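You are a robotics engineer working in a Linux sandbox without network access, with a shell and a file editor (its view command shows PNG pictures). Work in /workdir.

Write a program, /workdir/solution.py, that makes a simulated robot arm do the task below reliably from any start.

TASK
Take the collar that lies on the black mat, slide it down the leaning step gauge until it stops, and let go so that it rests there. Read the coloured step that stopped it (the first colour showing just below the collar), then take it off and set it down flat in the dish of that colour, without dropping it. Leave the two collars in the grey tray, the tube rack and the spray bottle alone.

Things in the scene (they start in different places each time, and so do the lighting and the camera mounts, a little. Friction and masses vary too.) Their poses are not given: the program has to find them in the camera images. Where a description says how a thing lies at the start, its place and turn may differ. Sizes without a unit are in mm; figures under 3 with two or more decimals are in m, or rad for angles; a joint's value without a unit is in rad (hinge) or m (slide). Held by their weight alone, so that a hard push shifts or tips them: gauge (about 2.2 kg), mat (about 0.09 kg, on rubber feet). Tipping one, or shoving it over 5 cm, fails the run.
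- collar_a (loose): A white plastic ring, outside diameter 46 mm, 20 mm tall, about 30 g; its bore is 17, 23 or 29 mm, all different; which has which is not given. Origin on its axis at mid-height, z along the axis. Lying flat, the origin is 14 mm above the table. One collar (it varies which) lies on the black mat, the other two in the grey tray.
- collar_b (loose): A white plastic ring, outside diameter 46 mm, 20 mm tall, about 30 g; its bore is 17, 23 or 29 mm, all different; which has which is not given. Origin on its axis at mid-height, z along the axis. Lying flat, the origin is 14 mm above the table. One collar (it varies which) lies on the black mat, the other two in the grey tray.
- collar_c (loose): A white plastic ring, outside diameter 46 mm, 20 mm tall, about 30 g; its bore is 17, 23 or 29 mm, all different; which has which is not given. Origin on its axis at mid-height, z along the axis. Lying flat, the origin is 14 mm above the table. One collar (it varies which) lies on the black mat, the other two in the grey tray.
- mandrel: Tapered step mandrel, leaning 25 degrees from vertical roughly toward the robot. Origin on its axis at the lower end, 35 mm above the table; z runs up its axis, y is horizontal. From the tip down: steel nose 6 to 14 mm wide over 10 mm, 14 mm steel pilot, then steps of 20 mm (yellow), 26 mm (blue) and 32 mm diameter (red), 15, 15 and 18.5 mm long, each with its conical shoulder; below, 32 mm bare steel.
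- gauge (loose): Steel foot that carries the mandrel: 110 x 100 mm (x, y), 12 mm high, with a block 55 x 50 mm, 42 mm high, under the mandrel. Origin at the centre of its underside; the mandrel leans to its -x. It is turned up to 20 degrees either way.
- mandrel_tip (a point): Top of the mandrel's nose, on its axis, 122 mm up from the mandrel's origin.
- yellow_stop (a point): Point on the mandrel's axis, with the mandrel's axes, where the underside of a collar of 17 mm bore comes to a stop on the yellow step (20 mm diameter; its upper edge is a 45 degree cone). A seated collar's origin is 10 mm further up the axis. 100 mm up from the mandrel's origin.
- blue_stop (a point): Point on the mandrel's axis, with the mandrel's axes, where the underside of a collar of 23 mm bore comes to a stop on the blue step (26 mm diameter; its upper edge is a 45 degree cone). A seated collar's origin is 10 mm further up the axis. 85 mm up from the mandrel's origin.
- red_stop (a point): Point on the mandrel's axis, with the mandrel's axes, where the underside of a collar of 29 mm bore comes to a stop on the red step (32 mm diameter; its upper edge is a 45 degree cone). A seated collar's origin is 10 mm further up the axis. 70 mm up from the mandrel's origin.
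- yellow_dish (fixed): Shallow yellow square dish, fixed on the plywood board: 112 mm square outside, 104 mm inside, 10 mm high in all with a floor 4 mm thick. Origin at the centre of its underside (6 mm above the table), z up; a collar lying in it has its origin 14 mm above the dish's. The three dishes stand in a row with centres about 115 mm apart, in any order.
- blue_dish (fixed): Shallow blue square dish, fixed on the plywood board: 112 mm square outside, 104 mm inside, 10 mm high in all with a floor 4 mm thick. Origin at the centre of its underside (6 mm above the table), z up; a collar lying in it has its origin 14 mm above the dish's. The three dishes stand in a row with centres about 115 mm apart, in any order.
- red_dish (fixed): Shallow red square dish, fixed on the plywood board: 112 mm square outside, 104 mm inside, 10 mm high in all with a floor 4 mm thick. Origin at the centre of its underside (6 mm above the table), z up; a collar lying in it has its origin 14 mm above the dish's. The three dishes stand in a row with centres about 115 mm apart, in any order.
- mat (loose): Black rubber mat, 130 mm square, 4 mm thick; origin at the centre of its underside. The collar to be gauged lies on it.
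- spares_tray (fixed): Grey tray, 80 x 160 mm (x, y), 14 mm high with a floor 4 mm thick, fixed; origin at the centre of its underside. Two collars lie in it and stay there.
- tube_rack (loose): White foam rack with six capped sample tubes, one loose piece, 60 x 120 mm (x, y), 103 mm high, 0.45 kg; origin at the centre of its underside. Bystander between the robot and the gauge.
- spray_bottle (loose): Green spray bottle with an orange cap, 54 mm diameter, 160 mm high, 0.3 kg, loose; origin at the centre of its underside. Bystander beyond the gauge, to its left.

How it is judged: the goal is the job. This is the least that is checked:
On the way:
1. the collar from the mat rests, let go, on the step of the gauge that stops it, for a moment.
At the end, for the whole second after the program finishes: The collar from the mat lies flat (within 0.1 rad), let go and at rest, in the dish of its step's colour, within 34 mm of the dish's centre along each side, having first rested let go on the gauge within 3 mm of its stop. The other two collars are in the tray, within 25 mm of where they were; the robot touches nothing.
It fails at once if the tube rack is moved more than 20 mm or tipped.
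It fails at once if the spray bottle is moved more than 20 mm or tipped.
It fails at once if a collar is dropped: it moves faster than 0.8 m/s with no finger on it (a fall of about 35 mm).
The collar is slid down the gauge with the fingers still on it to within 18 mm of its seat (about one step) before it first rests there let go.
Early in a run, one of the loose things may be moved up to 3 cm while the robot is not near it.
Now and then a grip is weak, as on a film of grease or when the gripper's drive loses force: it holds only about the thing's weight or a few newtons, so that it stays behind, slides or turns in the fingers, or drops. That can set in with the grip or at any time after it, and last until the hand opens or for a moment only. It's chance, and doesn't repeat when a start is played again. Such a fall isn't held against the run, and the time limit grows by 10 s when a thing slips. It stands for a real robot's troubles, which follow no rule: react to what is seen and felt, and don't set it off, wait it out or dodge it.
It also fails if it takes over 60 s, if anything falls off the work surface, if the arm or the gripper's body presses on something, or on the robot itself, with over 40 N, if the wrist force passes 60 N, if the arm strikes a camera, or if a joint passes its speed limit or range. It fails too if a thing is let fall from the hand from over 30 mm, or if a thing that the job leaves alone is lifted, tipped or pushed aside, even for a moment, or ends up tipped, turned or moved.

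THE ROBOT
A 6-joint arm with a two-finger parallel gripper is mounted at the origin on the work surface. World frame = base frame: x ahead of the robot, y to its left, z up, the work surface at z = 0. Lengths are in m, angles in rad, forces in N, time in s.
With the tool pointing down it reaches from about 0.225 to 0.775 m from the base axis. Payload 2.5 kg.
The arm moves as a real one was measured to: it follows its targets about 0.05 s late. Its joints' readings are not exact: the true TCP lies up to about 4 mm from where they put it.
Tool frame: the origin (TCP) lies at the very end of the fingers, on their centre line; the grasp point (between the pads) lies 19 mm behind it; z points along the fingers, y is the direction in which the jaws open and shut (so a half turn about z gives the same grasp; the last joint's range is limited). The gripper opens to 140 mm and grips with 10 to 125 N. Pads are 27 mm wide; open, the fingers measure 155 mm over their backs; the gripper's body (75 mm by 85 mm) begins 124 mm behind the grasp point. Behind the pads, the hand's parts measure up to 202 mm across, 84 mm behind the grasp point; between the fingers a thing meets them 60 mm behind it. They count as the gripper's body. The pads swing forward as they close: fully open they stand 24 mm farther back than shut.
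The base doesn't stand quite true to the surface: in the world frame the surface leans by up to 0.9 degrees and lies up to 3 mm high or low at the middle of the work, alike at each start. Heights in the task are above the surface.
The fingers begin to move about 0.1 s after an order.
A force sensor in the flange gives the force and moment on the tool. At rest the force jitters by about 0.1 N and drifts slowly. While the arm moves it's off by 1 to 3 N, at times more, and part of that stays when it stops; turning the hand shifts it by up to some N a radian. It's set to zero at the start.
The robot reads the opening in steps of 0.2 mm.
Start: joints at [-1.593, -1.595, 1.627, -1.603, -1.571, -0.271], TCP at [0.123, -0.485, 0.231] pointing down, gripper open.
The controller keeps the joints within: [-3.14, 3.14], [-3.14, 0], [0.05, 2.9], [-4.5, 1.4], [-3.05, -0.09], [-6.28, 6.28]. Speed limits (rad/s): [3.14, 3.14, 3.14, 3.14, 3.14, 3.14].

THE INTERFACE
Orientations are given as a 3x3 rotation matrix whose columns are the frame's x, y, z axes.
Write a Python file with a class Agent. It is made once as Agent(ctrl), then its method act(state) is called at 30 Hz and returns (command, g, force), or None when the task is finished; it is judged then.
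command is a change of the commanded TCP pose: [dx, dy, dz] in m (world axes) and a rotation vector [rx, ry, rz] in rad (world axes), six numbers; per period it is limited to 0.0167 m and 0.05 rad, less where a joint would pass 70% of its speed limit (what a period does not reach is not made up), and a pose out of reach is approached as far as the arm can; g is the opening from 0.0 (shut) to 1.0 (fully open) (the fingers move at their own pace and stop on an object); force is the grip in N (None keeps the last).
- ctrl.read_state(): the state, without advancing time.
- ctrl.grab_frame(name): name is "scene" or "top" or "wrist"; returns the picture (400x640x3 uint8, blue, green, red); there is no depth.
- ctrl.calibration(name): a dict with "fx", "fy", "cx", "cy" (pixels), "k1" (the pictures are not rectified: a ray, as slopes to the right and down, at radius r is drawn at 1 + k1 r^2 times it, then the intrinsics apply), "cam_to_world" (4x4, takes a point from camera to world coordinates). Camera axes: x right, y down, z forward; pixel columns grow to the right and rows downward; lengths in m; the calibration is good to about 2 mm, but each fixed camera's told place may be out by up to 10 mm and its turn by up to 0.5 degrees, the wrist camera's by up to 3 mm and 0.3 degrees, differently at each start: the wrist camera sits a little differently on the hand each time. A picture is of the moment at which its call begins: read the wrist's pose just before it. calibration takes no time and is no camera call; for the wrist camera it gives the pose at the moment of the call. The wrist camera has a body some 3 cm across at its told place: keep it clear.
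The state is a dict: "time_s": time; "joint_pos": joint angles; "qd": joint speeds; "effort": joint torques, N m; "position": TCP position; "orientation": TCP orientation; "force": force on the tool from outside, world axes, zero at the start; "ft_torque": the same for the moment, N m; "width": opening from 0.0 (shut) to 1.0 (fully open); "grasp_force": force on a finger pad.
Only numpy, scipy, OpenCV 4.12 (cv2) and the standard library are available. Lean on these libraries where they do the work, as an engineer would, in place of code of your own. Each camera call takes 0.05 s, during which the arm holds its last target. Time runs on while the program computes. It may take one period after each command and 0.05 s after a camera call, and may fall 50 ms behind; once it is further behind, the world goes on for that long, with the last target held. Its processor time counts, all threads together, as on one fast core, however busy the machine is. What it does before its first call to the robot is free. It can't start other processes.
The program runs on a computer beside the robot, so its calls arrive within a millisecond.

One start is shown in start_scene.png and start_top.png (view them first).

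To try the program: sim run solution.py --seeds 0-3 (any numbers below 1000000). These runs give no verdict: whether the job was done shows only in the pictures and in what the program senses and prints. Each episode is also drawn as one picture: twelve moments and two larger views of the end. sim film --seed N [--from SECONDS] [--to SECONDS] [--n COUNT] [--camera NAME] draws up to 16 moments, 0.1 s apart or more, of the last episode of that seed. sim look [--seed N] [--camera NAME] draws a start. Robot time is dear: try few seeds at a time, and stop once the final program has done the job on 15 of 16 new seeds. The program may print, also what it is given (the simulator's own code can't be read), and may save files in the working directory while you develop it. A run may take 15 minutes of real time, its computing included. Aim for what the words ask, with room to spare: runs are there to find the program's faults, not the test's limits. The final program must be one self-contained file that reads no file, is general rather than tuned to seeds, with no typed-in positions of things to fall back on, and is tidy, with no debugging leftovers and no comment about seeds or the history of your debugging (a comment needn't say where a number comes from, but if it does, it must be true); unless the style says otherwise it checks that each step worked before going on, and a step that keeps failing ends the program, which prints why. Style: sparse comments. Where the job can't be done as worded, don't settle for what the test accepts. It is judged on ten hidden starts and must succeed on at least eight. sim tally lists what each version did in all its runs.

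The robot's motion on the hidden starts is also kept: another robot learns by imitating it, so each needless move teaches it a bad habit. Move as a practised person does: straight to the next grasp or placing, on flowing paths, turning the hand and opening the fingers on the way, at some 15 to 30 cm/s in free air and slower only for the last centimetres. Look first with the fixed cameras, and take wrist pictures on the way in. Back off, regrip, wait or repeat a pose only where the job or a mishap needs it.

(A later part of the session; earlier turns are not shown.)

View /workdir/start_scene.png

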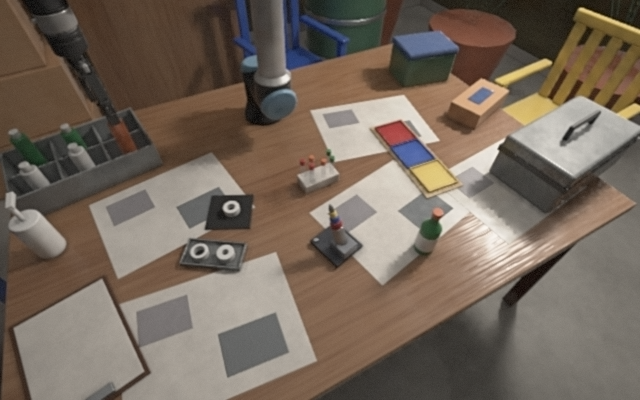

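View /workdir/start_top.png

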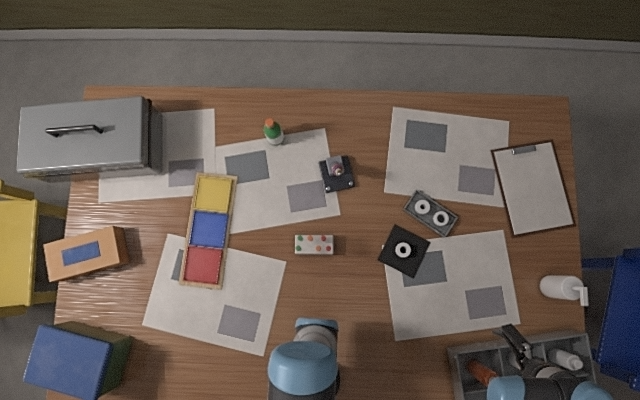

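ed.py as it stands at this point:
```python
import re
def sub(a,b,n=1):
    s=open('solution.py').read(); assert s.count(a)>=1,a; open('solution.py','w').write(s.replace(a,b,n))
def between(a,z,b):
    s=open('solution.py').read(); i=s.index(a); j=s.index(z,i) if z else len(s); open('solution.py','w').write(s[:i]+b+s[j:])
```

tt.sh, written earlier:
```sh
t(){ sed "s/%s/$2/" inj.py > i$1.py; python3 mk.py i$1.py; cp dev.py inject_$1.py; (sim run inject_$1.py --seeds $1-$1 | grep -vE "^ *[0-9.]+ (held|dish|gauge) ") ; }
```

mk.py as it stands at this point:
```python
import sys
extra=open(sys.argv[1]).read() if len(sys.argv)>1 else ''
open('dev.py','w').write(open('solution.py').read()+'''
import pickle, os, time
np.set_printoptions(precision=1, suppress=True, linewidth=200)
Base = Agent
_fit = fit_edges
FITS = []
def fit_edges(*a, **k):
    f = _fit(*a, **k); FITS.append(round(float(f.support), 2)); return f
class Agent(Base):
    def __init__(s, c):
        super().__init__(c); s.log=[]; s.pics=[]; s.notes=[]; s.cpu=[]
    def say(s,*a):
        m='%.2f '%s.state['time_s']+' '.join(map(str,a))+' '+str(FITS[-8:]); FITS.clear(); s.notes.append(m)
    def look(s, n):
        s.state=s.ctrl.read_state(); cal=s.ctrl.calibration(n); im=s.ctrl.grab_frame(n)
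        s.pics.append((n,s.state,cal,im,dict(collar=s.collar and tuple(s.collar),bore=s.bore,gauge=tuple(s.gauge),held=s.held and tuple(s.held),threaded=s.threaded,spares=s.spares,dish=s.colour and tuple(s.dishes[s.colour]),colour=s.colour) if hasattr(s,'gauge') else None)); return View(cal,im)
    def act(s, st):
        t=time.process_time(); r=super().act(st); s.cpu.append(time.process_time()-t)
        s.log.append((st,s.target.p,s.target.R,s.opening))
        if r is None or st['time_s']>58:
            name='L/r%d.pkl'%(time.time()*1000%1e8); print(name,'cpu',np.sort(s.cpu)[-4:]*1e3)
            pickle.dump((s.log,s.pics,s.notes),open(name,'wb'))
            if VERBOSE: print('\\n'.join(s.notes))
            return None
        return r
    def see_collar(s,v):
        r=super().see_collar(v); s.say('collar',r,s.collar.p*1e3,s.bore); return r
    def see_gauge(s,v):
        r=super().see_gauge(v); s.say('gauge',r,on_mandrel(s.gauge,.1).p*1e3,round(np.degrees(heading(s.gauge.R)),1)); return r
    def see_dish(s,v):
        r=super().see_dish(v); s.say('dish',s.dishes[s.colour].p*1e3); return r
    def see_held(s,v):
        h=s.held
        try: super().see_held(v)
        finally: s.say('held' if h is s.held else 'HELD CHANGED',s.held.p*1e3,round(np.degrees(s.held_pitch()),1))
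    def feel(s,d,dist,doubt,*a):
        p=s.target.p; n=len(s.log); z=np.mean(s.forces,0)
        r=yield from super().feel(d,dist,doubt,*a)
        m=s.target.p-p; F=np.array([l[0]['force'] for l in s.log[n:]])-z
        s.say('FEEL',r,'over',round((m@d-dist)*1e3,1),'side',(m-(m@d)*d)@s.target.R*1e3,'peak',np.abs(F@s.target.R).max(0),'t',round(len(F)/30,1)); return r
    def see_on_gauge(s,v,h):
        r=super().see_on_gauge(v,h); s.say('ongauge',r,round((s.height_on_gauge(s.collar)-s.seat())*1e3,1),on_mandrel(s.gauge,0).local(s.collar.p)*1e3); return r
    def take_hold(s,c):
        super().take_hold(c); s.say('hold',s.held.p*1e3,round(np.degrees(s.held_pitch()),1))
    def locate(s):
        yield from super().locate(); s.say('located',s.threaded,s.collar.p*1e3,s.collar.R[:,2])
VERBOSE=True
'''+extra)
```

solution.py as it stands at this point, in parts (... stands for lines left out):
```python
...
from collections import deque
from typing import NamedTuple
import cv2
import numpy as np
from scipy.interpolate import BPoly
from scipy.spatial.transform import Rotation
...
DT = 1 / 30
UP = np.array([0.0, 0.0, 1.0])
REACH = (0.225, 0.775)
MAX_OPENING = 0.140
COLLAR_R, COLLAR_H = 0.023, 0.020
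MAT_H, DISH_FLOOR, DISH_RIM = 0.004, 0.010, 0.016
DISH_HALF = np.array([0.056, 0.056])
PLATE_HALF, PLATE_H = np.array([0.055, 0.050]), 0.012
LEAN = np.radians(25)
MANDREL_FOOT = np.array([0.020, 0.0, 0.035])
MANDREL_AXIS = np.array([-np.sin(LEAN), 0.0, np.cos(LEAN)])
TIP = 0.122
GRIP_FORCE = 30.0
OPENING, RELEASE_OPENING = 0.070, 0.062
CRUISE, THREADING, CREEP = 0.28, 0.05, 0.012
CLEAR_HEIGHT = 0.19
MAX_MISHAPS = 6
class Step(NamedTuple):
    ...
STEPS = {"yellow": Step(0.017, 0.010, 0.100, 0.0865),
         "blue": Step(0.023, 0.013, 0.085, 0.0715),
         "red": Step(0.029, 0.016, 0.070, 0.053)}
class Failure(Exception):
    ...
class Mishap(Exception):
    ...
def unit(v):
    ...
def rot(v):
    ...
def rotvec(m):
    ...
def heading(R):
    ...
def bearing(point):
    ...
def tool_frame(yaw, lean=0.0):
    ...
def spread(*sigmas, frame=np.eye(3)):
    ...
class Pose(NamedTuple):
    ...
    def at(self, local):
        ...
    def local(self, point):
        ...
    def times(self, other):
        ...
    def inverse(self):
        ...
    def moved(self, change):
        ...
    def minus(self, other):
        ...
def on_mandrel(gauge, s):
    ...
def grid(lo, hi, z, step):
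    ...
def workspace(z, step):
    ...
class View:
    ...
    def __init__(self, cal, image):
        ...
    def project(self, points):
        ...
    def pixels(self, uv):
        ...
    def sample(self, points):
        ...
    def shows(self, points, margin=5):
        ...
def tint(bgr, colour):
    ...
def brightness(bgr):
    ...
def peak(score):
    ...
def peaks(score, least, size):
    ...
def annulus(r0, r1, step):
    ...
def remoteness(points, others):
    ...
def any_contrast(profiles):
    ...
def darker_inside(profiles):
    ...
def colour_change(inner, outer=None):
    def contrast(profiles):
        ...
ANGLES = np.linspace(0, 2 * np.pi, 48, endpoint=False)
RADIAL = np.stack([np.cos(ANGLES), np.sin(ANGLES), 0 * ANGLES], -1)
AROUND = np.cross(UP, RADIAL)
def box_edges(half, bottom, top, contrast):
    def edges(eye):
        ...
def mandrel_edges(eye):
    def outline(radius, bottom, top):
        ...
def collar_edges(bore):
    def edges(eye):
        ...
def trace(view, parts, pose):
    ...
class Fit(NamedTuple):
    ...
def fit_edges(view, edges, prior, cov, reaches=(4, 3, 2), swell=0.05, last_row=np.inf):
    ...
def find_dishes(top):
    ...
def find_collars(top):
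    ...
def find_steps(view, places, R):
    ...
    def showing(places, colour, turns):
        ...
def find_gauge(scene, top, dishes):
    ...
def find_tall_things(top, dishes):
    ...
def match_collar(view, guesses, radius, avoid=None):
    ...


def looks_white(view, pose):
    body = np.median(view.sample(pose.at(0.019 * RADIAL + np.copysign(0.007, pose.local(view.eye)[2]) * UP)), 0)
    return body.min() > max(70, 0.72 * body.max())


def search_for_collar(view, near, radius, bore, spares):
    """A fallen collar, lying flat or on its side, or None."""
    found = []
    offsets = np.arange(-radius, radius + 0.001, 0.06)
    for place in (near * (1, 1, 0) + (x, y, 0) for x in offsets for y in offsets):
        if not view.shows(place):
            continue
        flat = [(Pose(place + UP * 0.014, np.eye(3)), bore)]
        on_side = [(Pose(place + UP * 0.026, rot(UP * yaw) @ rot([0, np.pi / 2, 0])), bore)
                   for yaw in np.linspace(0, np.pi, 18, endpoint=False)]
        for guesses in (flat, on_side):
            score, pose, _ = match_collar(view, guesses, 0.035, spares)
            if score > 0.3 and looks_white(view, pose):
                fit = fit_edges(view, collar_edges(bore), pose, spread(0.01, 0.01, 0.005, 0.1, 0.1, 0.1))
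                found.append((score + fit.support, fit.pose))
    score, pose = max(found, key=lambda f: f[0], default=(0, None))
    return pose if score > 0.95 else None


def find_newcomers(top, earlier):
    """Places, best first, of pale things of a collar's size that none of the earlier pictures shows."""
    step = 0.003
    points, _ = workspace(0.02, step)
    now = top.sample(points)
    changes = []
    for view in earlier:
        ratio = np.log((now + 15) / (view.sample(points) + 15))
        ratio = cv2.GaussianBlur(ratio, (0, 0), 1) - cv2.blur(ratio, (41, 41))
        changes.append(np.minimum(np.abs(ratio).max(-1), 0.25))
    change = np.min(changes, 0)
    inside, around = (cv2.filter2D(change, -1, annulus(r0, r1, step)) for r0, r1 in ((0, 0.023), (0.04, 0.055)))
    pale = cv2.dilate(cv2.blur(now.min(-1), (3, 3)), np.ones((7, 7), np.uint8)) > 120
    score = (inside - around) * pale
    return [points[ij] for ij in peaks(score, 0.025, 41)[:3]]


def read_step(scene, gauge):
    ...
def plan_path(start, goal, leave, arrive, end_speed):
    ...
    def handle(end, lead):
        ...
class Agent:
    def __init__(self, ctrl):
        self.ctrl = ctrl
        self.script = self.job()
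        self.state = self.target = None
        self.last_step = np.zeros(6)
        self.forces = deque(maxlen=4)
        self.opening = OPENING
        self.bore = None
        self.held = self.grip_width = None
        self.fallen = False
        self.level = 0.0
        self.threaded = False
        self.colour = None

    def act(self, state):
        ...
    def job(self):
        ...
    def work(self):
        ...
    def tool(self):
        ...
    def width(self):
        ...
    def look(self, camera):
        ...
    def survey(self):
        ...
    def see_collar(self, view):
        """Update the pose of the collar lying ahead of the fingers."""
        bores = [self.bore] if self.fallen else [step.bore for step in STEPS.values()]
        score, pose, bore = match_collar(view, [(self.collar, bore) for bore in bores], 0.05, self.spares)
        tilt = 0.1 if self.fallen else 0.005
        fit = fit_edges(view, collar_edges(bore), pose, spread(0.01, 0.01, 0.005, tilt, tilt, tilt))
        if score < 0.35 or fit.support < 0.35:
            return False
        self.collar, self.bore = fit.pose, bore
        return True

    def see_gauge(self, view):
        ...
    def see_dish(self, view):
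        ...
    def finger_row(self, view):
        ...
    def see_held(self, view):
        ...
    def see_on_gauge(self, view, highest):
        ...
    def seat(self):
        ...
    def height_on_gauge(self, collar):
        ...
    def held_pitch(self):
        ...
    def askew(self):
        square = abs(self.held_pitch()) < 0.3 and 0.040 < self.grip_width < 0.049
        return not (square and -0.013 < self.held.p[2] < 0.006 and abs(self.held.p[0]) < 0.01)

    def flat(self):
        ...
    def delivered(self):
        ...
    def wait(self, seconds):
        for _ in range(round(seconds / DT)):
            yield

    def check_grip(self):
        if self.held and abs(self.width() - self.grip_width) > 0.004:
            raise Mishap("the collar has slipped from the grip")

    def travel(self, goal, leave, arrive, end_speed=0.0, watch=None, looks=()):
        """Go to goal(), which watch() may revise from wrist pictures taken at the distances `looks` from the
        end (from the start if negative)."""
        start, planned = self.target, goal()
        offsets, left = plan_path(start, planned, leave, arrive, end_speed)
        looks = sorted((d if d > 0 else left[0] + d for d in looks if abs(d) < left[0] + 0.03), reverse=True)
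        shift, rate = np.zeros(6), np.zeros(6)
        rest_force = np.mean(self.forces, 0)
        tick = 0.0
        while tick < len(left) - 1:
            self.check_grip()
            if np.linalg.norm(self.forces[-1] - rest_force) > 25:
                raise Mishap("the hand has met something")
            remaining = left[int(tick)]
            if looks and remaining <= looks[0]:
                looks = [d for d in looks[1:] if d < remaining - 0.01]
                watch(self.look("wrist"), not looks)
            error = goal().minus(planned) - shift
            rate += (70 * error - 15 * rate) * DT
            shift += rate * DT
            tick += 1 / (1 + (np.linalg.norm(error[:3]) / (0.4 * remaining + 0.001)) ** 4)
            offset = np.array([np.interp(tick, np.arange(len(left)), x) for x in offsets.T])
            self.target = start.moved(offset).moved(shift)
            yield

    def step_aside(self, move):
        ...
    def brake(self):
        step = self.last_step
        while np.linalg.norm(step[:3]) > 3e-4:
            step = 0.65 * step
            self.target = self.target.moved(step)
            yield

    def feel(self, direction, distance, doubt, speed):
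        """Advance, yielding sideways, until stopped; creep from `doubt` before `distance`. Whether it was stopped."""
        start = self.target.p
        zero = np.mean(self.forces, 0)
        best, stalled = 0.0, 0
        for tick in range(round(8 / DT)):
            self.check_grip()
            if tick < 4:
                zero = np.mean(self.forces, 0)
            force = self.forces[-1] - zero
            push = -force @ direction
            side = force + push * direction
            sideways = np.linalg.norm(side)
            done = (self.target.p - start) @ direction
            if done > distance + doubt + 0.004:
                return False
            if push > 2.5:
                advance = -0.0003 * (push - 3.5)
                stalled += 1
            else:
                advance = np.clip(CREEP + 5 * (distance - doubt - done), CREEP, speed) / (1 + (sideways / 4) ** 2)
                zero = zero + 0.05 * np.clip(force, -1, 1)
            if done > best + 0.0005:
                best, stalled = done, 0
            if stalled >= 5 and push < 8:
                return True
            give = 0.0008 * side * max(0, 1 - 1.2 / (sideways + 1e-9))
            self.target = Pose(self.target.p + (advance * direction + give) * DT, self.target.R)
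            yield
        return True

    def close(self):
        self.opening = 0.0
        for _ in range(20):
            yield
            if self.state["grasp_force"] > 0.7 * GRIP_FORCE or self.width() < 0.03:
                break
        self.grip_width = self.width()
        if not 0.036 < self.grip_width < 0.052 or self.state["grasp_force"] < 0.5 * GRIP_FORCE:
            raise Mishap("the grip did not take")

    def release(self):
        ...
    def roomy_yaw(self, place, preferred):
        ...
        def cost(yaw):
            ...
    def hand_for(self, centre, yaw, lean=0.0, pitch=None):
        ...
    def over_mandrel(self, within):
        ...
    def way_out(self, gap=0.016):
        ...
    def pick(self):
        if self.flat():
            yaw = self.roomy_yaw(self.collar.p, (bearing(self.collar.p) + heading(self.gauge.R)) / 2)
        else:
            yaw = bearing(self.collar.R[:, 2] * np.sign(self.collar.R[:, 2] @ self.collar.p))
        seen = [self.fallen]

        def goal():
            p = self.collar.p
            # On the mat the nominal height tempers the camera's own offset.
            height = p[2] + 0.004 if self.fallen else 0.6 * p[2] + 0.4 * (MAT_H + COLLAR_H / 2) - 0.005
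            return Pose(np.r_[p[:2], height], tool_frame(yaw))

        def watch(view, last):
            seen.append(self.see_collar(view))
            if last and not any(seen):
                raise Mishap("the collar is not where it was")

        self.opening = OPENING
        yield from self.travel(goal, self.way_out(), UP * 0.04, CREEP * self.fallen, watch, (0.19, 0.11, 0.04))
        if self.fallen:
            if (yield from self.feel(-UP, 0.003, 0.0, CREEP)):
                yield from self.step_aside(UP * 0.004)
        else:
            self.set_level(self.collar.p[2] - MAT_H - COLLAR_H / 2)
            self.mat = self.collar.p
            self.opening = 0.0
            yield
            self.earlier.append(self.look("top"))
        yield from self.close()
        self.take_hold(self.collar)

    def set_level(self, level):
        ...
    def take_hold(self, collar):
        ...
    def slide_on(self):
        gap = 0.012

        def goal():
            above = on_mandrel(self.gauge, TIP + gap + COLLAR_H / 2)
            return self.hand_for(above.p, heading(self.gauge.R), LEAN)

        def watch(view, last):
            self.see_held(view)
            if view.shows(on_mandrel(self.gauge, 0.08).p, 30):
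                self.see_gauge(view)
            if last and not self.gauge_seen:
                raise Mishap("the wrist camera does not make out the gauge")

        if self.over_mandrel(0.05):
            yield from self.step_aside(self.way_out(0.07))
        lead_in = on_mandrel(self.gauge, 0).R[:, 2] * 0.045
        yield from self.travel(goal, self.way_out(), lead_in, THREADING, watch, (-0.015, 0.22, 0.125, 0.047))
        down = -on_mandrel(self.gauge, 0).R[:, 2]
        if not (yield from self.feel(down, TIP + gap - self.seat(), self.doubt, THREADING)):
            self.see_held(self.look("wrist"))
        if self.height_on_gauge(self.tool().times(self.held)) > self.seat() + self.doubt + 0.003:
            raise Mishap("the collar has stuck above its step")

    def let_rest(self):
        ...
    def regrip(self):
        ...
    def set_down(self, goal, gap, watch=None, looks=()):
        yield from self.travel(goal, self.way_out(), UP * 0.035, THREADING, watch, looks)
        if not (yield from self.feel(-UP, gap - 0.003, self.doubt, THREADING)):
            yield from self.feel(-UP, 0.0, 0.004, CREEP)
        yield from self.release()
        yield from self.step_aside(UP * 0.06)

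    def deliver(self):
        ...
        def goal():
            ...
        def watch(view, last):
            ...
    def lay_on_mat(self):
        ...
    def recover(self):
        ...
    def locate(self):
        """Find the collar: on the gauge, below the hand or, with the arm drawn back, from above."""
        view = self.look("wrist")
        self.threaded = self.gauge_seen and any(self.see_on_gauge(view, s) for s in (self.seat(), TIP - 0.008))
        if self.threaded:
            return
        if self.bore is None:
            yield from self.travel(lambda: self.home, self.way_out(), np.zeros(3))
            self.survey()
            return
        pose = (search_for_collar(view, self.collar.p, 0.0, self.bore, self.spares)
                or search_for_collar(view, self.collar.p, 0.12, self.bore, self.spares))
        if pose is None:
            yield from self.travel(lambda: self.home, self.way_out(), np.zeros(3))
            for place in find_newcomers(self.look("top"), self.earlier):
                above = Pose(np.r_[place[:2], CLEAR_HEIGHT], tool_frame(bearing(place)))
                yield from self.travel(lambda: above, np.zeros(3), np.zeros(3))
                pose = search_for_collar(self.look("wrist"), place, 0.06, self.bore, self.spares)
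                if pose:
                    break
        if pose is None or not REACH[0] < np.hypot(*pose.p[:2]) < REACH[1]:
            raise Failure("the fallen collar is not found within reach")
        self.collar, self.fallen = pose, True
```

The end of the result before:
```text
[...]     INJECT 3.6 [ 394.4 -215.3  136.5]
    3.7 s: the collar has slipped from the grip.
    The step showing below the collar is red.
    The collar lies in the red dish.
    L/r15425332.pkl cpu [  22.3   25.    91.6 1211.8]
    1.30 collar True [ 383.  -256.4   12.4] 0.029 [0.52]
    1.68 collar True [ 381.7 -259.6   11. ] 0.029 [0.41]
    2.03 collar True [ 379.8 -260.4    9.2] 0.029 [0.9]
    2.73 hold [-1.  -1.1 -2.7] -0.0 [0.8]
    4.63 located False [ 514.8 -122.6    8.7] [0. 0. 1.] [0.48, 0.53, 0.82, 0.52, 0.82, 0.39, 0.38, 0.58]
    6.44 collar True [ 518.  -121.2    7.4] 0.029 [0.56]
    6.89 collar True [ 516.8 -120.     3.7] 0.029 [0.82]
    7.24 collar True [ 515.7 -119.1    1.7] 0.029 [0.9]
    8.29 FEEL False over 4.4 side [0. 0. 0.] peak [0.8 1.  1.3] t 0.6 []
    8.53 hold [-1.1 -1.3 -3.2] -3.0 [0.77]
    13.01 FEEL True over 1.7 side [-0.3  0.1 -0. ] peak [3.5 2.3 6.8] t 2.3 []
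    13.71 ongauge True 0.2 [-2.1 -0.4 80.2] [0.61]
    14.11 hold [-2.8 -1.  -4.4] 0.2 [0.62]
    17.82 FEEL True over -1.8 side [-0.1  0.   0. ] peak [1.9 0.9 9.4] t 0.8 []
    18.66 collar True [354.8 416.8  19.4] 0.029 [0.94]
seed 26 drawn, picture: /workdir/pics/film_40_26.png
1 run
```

```bash
cd /workdir; sim film --seed 23 --from 5 --to 18.4 --n 16 --camera wrist; sim film --seed 22 --from 5.5 --to 9.3 --n 12 --camera wrist
```

View /workdir/pics/film_37_23.png

```text
picture: /workdir/pics/part_0_23.png
picture: /workdir/pics/part_1_22.png
```

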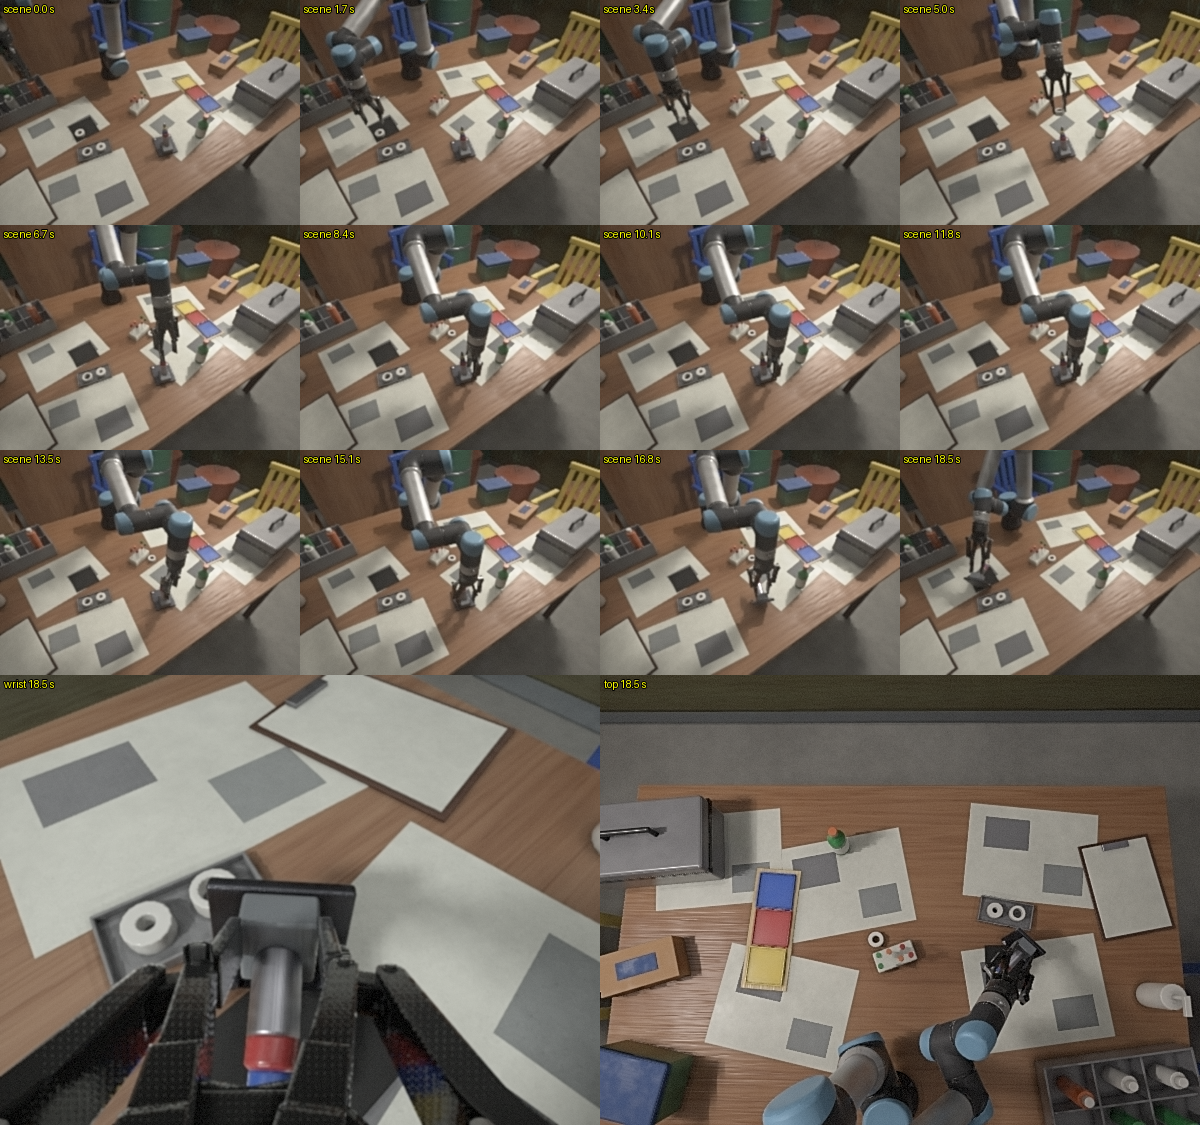

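View /workdir/pics/part_0_23.png

View /workdir/pics/part_1_22.png

```bash
cd /workdir; python3 - <<'E'
import pickle,numpy as np
from solution import *
np.set_printoptions(precision=1,suppress=True,linewidth=190)
log,pics,notes=pickle.load(open('L/r15328576.pkl','rb'))
print('\n'.join(n for n in notes if 'gauge ' in n))
for i,(st,p,R,g) in enumerate(log):
    if 7.5<st['time_s']<9.6 and i%2: print('%.2f'%st['time_s'],p*1e3,np.degrees(heading(R)).round(),st['force'],'%.1f %.1f'%(st['width']*140,st['grasp_force']))
E
```

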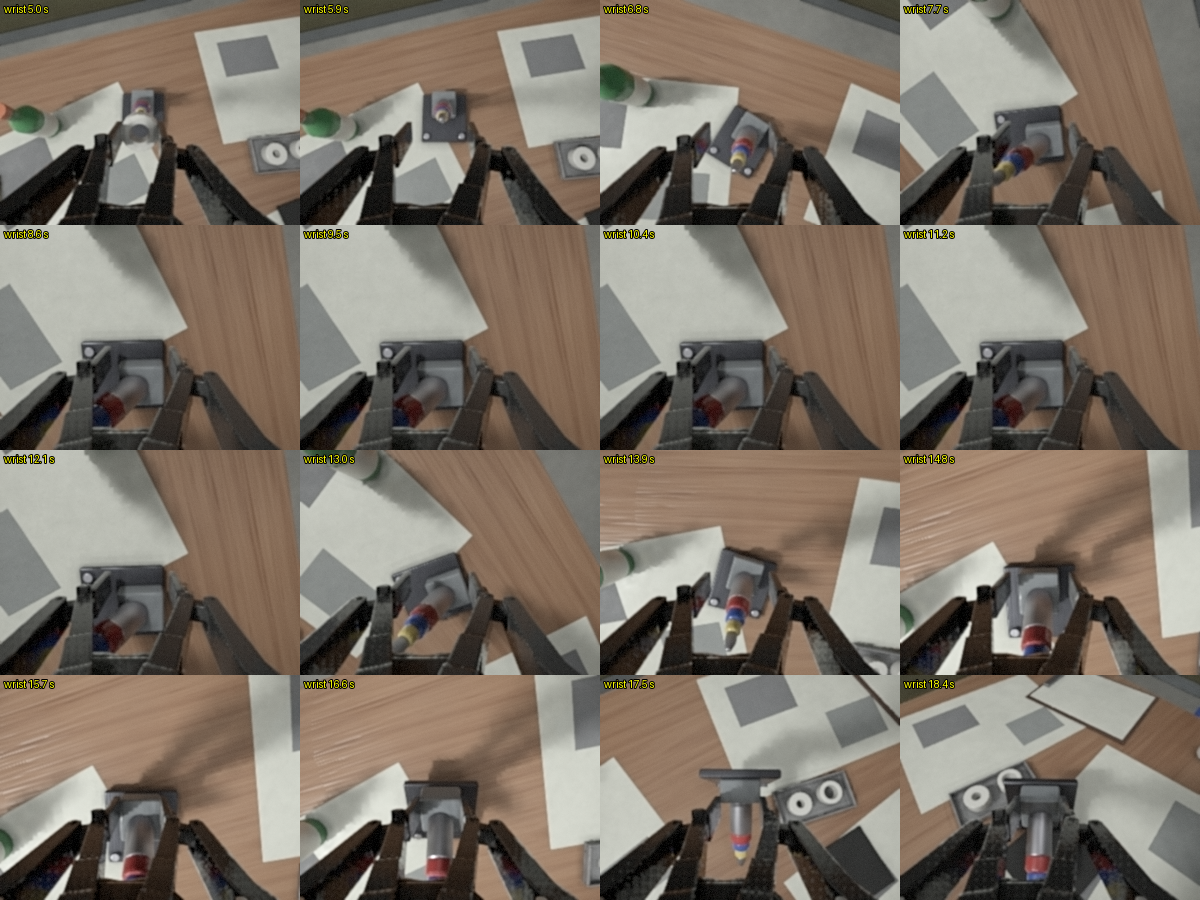

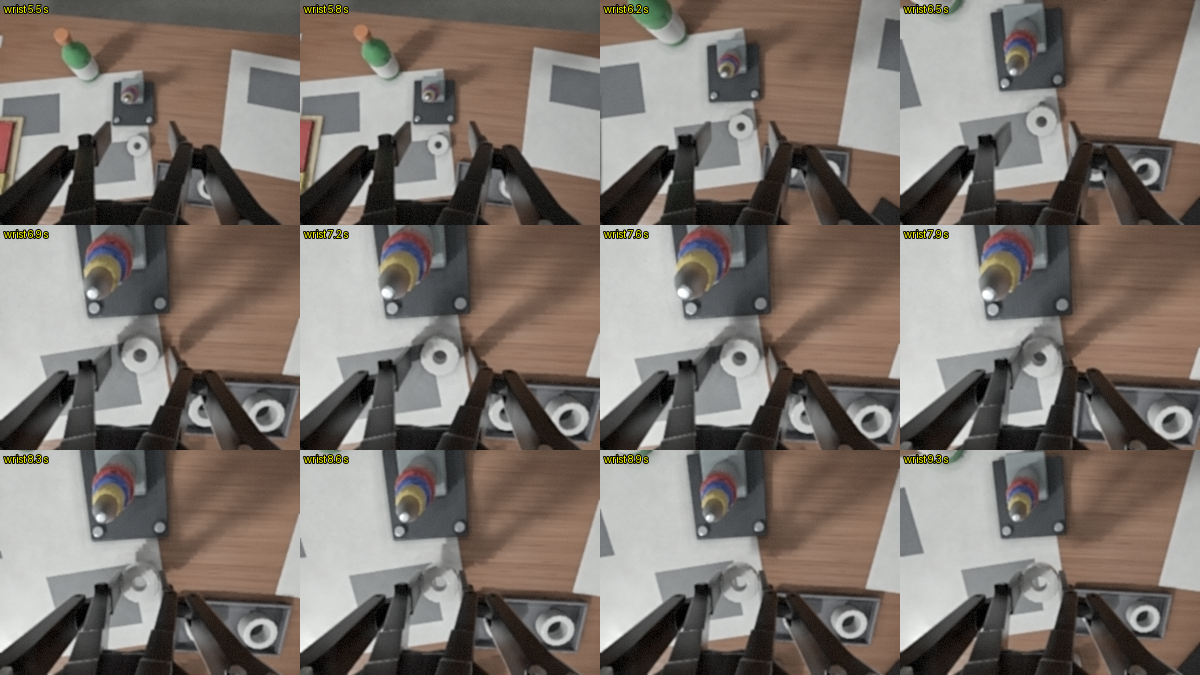

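```text
4.17 gauge None [698.1   0.7 120.2] 5.8 [0.76, 0.35]
4.58 gauge None [697.7  -0.6 120.2] 6.1 [0.8, 0.37]
5.57 ongauge False 103.9 [-24.7 -26.8 213.9] [0.47]
5.57 ongauge False 103.9 [-24.7 -26.8 213.9] [0.47]
8.15 gauge None [694.6   1.3 120.2] 6.0 [0.97, 0.24]
9.00 gauge None [694.5   0.9 120.2] 6.1 [0.97, 0.27]
9.32 gauge None [695.    0.7 120.2] 6.1 [0.84, 0.27]
9.67 gauge None [696.5  -0.4 120.2] 6.0 [0.81, 0.36]
10.18 gauge None [697.1  -0.6 120.2] 5.3 [0.57, 0.6]
13.27 ongauge True 0.1 [ -1.4  -0.3 110.1] [0.83]
7.53 [614.7 -18.1  -3.6] 2.0 [ 1.5 -1.   0.6] 70.1 0.0
7.60 [614.7 -18.1  -4.4] 2.0 [ 1.8 -0.7  0.6] 70.1 0.0
7.67 [614.7 -18.1  -4.4] 2.0 [ 2.1  0.1 -0.3] 70.1 0.0
7.73 [614.7 -18.1  -4.4] 2.0 [ 1.8 -0.  -0.1] 70.1 0.0
7.80 [614.7 -18.1  -4.4] 2.0 [-5.2 17.3 27.3] 56.4 12.9
7.87 [614.7 -18.1  -3.7] 2.0 [-2.1  9.6 25.1] 44.6 34.8
7.98 [614.7 -18.1  -0.9] 2.0 [4.  5.7 6.1] 44.5 29.5
8.05 [614.7 -18.1   5.1] 2.0 [ 2.2 -0.3 -1. ] 44.5 29.6
8.12 [614.7 -18.1  14.1] 2.0 [ 2.4 -0.1 -1.1] 44.5 29.6
8.23 [614.3 -17.8  23.4] 2.0 [ 2.6 -1.1 -2.2] 44.5 29.6
8.30 [614.1 -17.7  27.4] 2.0 [ 3.1 -1.2  1.6] 44.5 29.6
8.37 [614.1 -17.7  29.1] 2.0 [ 2.3 -1.3 -0.3] 44.5 29.6
8.43 [614.  -17.7  29.8] 2.0 [ 1.5 -0.6 -0.5] 44.5 29.6
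8.50 [614.  -17.7  29.8] 2.0 [ 1.6 -0.9 -1. ] 44.5 29.6
8.57 [614.  -17.7  29.8] 2.0 [ 1.9 -1.  -1.2] 44.5 29.6
8.63 [614.  -17.7  31.2] 2.0 [ 1.8 -1.  -1. ] 44.5 29.6
8.70 [614.  -17.7  35.4] 2.0 [ 1.6 -1.2 -1.4] 44.5 29.6
8.77 [614.  -17.7  41.5] 2.0 [ 1.5 -0.6 -1.8] 44.5 29.6
8.83 [614.  -17.7  46.1] 2.0 [ 3.  -1.1  0.6] 44.5 29.6
8.90 [614.  -17.7  48.8] 2.0 [ 2.1 -1.6  0.8] 44.5 29.6
8.97 [614.  -17.7  49.8] 2.0 [ 3.5 -1.2 -0.5] 44.5 29.6
9.08 [614.  -17.8  51.4] 2.0 [ 2.6 -0.9 -0.9] 44.5 29.6
9.15 [614.1 -17.8  56. ] 2.0 [ 2.4  0.1 -1.1] 44.5 29.6
9.22 [614.5 -17.8  63.7] 2.0 [ 3.4 -0.3 -0.9] 44.5 29.6
9.28 [615.5 -17.5  74.5] 2.0 [ 2.9 -1.5 -1.2] 44.5 29.6
9.40 [617.5 -16.9  88.4] 3.0 [ 4.8 -1.1 -3.7] 44.5 29.6
9.47 [620.8 -15.9 105.1] 3.0 [ 5.  -1.  -2.1] 44.5 29.7
9.53 [624.9 -14.5 122.2] 4.0 [ 4.3 -0.6 -1.1] 44.5 29.7
```

```bash
cd /workdir; cat > e5.py <<'E'
from ed import *
between("def search_for_collar(","def find_newcomers(",'''def search_for_collar(view, near, radius, bore, avoid, on_side=False):
    """A fallen collar lying flat or, if allowed, on its side; or None."""
    lies = [(0.012, [np.eye(3)])]
    if on_side:
        lies.append((0.024, [rot(UP * yaw) @ rot([0, np.pi / 2, 0]) for yaw in np.arange(18) * np.pi / 18]))
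    offsets = np.arange(-radius, radius + 0.001, 0.06)
    places = [near * (1, 1, 0) + (x, y, 0) for x in offsets for y in offsets]
    for height, turns in lies:
        found = []
        for place in filter(view.shows, places):
            score, pose, _ = match_collar(view, [(Pose(place + UP * height, R), bore) for R in turns], 0.035, avoid)
            if score > 0.35 and looks_white(view, pose):
                fit = fit_edges(view, collar_edges(bore), pose, spread(0.01, 0.01, 0.005, 0.1, 0.1, 0.1))
                found.append((score + fit.support, fit.pose))
        score, pose = max(found, key=lambda f: f[0], default=(0, None))
        if score > 1.1:
            return pose
    return None


''')
sub('''        score, pose, bore = match_collar(view, [(self.collar, bore) for bore in bores], 0.05, self.spares)''','''        guesses = [(self.collar, bore) for bore in bores]
        score, pose, bore = match_collar(view, guesses, 0.02 if self.fallen else 0.05, self.lookalikes())''')
sub('''        self.collar, self.bore = fit.pose, bore
        return True
''','''        self.collar, self.bore = self.above_surface(view, fit.pose) if self.fallen else fit.pose, bore
        return True

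    def lookalikes(self):
        return self.spares + [on_mandrel(self.gauge, 0).p]

    def above_surface(self, view, collar):
        """The collar drawn up the line of sight if it would reach below the work surface."""
        upright = min(abs(collar.R[2, 2]), 1)
        lowest = self.level + (COLLAR_H / 2 if upright > 0.8 else COLLAR_R)
        ray = view.eye - collar.p
        return Pose(collar.p + ray * max(0, lowest - collar.p[2]) / ray[2], collar.R)
''')
between("            p = self.collar.p\n","        def watch",'''            # The nominal surface height tempers the wrist camera's own offset.
            level = self.level if self.fallen else self.collar.p[2] - MAT_H - COLLAR_H / 2
            return Pose(self.collar.p - UP * (0.4 * level + depth - feel), tool_frame(yaw))

''')
sub('''        seen = [self.fallen]
''','''        depth, feel = 0.005 if self.flat() else 0.009, 0.008 * self.fallen
        seen = []
''')
sub("self.feel(-UP, 0.003, 0.0, CREEP)","self.feel(-UP, feel, CREEP, 0.0, feel)")
sub("self.step_aside(UP * 0.004)","self.step_aside(UP * 0.006)")
sub('''    def feel(self, direction, distance, doubt, speed):
        """Advance, yielding sideways, until stopped; creep from `doubt` before `distance`. Whether it was stopped."""''','''    def feel(self, direction, fast, limit):
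        """Advance, yielding sideways and creeping beyond `fast`, until stopped (True) or `limit` is reached."""''')
sub("done > distance + doubt + 0.004","done > limit")
sub("np.clip(CREEP + 5 * (distance - doubt - done), CREEP, speed)","np.clip(CREEP + 5 * (fast - done), CREEP, THREADING)")
sub("self.feel(-UP, feel, CREEP, 0.0, feel)","self.feel(-UP, 0.0, feel)")
sub('''        if not (yield from self.feel(down, TIP + gap - self.seat(), self.doubt, THREADING)):''','''        distance = TIP + gap - self.seat()
        if not (yield from self.feel(down, distance - self.doubt, distance + self.doubt + 0.005)):''')
sub('''        if not (yield from self.feel(-UP, gap - 0.003, self.doubt, THREADING)):
            yield from self.feel(-UP, 0.0, 0.004, CREEP)
''','''        if not (yield from self.feel(-UP, gap - self.doubt - 0.003, gap + self.doubt + 0.015)):
            raise Mishap("the collar meets no ground")
''')
sub('''        rest_force = np.mean(self.forces, 0)
''','')
sub('''            if np.linalg.norm(self.forces[-1] - rest_force) > 25:
                raise Mishap("the hand has met something")
''','''            self.check_way()
''')
sub('''    def travel(''','''    def check_way(self):
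        force = self.forces[-1] - self.free_force
        self.free_force += 0.05 * np.clip(force, -3, 3)
        if np.linalg.norm(force) > 22 and force @ self.last_step[:3] < 0:
            self.target, self.last_step = self.tool(), -self.last_step
            raise Mishap("the hand has met something")

    def travel(''')
sub('''        self.forces = deque(maxlen=4)
''','''        self.forces = deque(maxlen=4)
        self.free_force = np.zeros(3)
''')
sub("not 0.036 < self.grip_width < 0.052","not 0.038 < self.grip_width < 0.048")
sub("0.040 < self.grip_width < 0.049","0.038 < self.grip_width < 0.048")
between("        pose = (search_for_collar(",None,'''        pose = search_for_collar(view, self.collar.p, 0.18, self.bore, self.lookalikes())
        if pose is None:
            yield from self.travel(lambda: self.home, self.way_out(), np.zeros(3))
            yield from self.wait(0.1)
            for place in find_newcomers(self.look("top"), self.earlier):
                above = Pose(np.r_[place[:2], CLEAR_HEIGHT], tool_frame(bearing(place)))
                yield from self.travel(lambda: above, np.zeros(3), np.zeros(3))
                view = self.look("wrist")
                pose = search_for_collar(view, place, 0.0, self.bore, self.lookalikes(), on_side=True)
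                if pose:
                    break
        if pose is None or not REACH[0] < np.hypot(*pose.p[:2]) < REACH[1]:
            raise Failure("the fallen collar is not found within reach")
        self.collar, self.fallen = self.above_surface(view, pose), True
''')
s=open('mk.py').read()
s=s.replace("def feel(s,d,dist,doubt,*a):","def feel(s,d,dist,lim):").replace("super().feel(d,dist,doubt,*a)","super().feel(d,dist,lim)").replace("'over'","'crept'")
s=s.replace("Base = Agent","""Base = Agent
_mc = match_collar
def match_collar(*a):
    r=_mc(*a)
    if r[0]>.3: FITS.append('m%.2f'%r[0])
    return r""").replace("FITS[-8:]","FITS[-14:]")
open('mk.py','w').write(s)
E
python3 e5.py; . ./tt.sh; t 22 "0,0.7"; t 23 "0,0.93"
cat > side.py <<'E'
A2 = Agent
class Agent(A2):
    did=False
    def slide_on(s):
        if not s.did:
            s.did=True
            c=np.array([.68,-.2,.023+.016]); g=s.hand_for(c,bearing(c),1.27)
            yield from s.travel(lambda:g,s.way_out(),UP*.05,THREADING)
            yield from s.feel(-UP,.008,.03)
            yield from s.release()
            yield from s.wait(.5)
            yield from s.step_aside(UP*.1)
            h=Pose(np.array([.62,-.2,.2]),tool_frame(-.2))
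            yield from s.travel(lambda:h,UP*.01,0*UP)
            raise Mishap('test: on side')
        yield from super().slide_on()
E
python3 mk.py side.py; cp dev.py inject_side.py; sim run inject_side.py --seeds 0-0
```

```text
seed 22: ran (32.5 s, 0.4 s of it while the program computed)
  peaks (forces smoothed over 0.04 s; joint_speed as a share of its limit): {'wrist_N': 9.32, 'joint_speed': 0.68}
  printed:
    INJECT 4.4833 [586.1 -83.9 207.7]
    4.7 s: the collar has slipped from the grip.
    The step's colour is unclear; the collar rests at the height of the yellow step.
    The collar lies in the yellow dish.
    L/r15547256.pkl cpu [ 60.3  91.3 174.9 283.6]
    1.17 collar True [ 387.7 -341.4   11.4] 0.017 ['m0.94', 0.9]
    1.55 collar True [ 387.9 -340.6    9.6] 0.017 ['m0.94', 0.88]
    1.90 collar True [ 387.4 -340.1    8.6] 0.017 ['m0.93', 0.94]
    2.60 hold [-0.1  0.1 -2.5] -0.0 [0.76]
    5.57 ongauge False 103.9 [-24.7 -26.8 213.9] ['m0.31', 0.49]
    5.57 ongauge False 103.9 [-24.7 -26.8 213.9] ['m0.31', 0.49]
    11.88 located False [649.4 -41.4  21.8] [-1.   0.1 -0. ] ['m0.35', 'm0.34', 'm0.30', 'm0.42', 0.8]
    11.93 collar True [649.5 -41.3  20.4] 0.017 ['m0.47', 0.83]
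    12.44 collar True [647.9 -40.9  17.8] 0.017 ['m0.37', 0.49]
    12.79 collar True [646.6 -39.9  17.6] 0.017 ['m0.36', 0.75]
    13.91 FEEL False crept 8.2 side [0. 0. 0.] peak [0.7 1.1 2. ] t 0.7 []
    14.14 hold [-0.8 -0.  -5.4] 89.6 [0.66]
    18.06 FEEL True crept 11.4 side [-0.2 -0.  -0.1] peak [2.4 1.2 6.7] t 1.5 []
    18.89 ongauge False 45.9 [-354.1 -304.7  155.9] [0.0]
    18.89 ongauge False 45.9 [-354.1 -304.7  155.9] [0.0]
    18.89 located False [ 376.2 -329.8    9.9] [ 0. -0.  1.] ['m0.90', 0.9]
    19.20 collar True [ 376.2 -330.     9.8] 0.017 ['m0.93', 0.91]
    20.22 collar True [ 375.  -328.9    8.7] 0.017 ['m0.93', 0.91]
    21.37 FEEL False crept 8.2 side [ 0.  0. -0.] peak [1.1 0.8 1.2] t 0.7 []
    21.60 hold [-0.7  0.1 -2.4] -0.7 [0.83]
    25.92 FEEL True crept 7.0 side [-0.1 -0.1 -0. ] peak [1.8 2.1 8.3] t 1.4 []
    26.62 ongauge True 0.1 [ -1.4   0.2 110.1] ['m0.67', 0.82]
    27.07 hold [-2.4  0.  -2.5] 1.2 [0.64]
    30.32 FEEL True crept 3.3 side [-0.1  0.   0. ] peak [ 2.7  0.8 13.3] t 0.8 []
    31.15 collar True [468.5 313.7  15.2] 0.017 ['m0.82', 0.88]
seed 22 drawn, picture: /workdir/pics/film_41_22.png
1 run
seed 23: ran (25.48 s, 0.17 s of it while the program computed)
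  peaks (forces smoothed over 0.04 s; joint_speed as a share of its limit): {'wrist_N': 6.01, 'joint_speed': 0.31}
  printed:
    INJECT 4.9333 [639.1 -40.8 210.3]
    5.1 s: the collar has slipped from the grip.
    The step showing below the collar is blue.
    The collar lies in the blue dish.
    L/r15572688.pkl cpu [ 26.7  42.6  85.6 180.8]
    1.20 collar True [ 403.7 -365.8   14.4] 0.023 ['m0.95', 0.91]
    1.55 collar True [ 404.2 -365.2   13.8] 0.023 ['m0.96', 0.85]
    1.90 collar True [ 404.4 -364.8   13.6] 0.023 ['m0.93', 0.93]
    2.60 hold [ 0.1  0.1 -4.6] -0.1 [0.82]
    5.93 ongauge False 80.9 [ -0.    0.1 175.9] [0.33]
    5.93 ongauge False 80.9 [ -0.    0.1 175.9] [0.33]
    12.17 located False [451.7  52.5  10.6] [0. 0. 1.] ['m0.30', 'm0.93', 0.85]
    12.22 collar True [451.1  52.9   9.7] 0.023 ['m0.95', 0.85]
    12.77 collar True [451.2  53.    9.6] 0.023 ['m0.95', 0.83]
    13.08 collar True [451.5  52.8   9.7] 0.023 ['m0.86', 0.87]
    14.23 FEEL False crept 8.2 side [-0.  0.  0.] peak [0.8 1.4 1.4] t 0.7 []
    14.47 hold [-0.1  0.3 -4.7] -1.6 [0.84]
    18.58 FEEL True crept 9.4 side [-0.1  0.  -0. ] peak [2.3 1.1 6.8] t 1.9 []
    19.28 ongauge True -0.3 [-0.5 -0.  94.7] ['m0.67', 0.82]
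    19.68 hold [-0.9  0.4 -7. ] 0.2 [0.69]
    23.30 FEEL True crept 6.1 side [-0.  0.  0.] peak [1.6 1.4 5.6] t 1.0 []
    24.13 collar True [599.6 364.5  21.4] 0.023 ['m0.87', 0.86]
seed 23 drawn, picture: /workdir/pics/film_42_23.png
1 run
seed 0: stopped at 5.18 s: the arm or the gripper's body pressed on something with over 40 N (arm wrist1 on table_c0) (5.18 s)
  peaks (forces smoothed over 0.04 s; joint_speed as a share of its limit): {'wrist_N': 7.52, 'joint_speed': 0.7}
seed 0 drawn, picture: /workdir/pics/film_43_0.png
1 run
```

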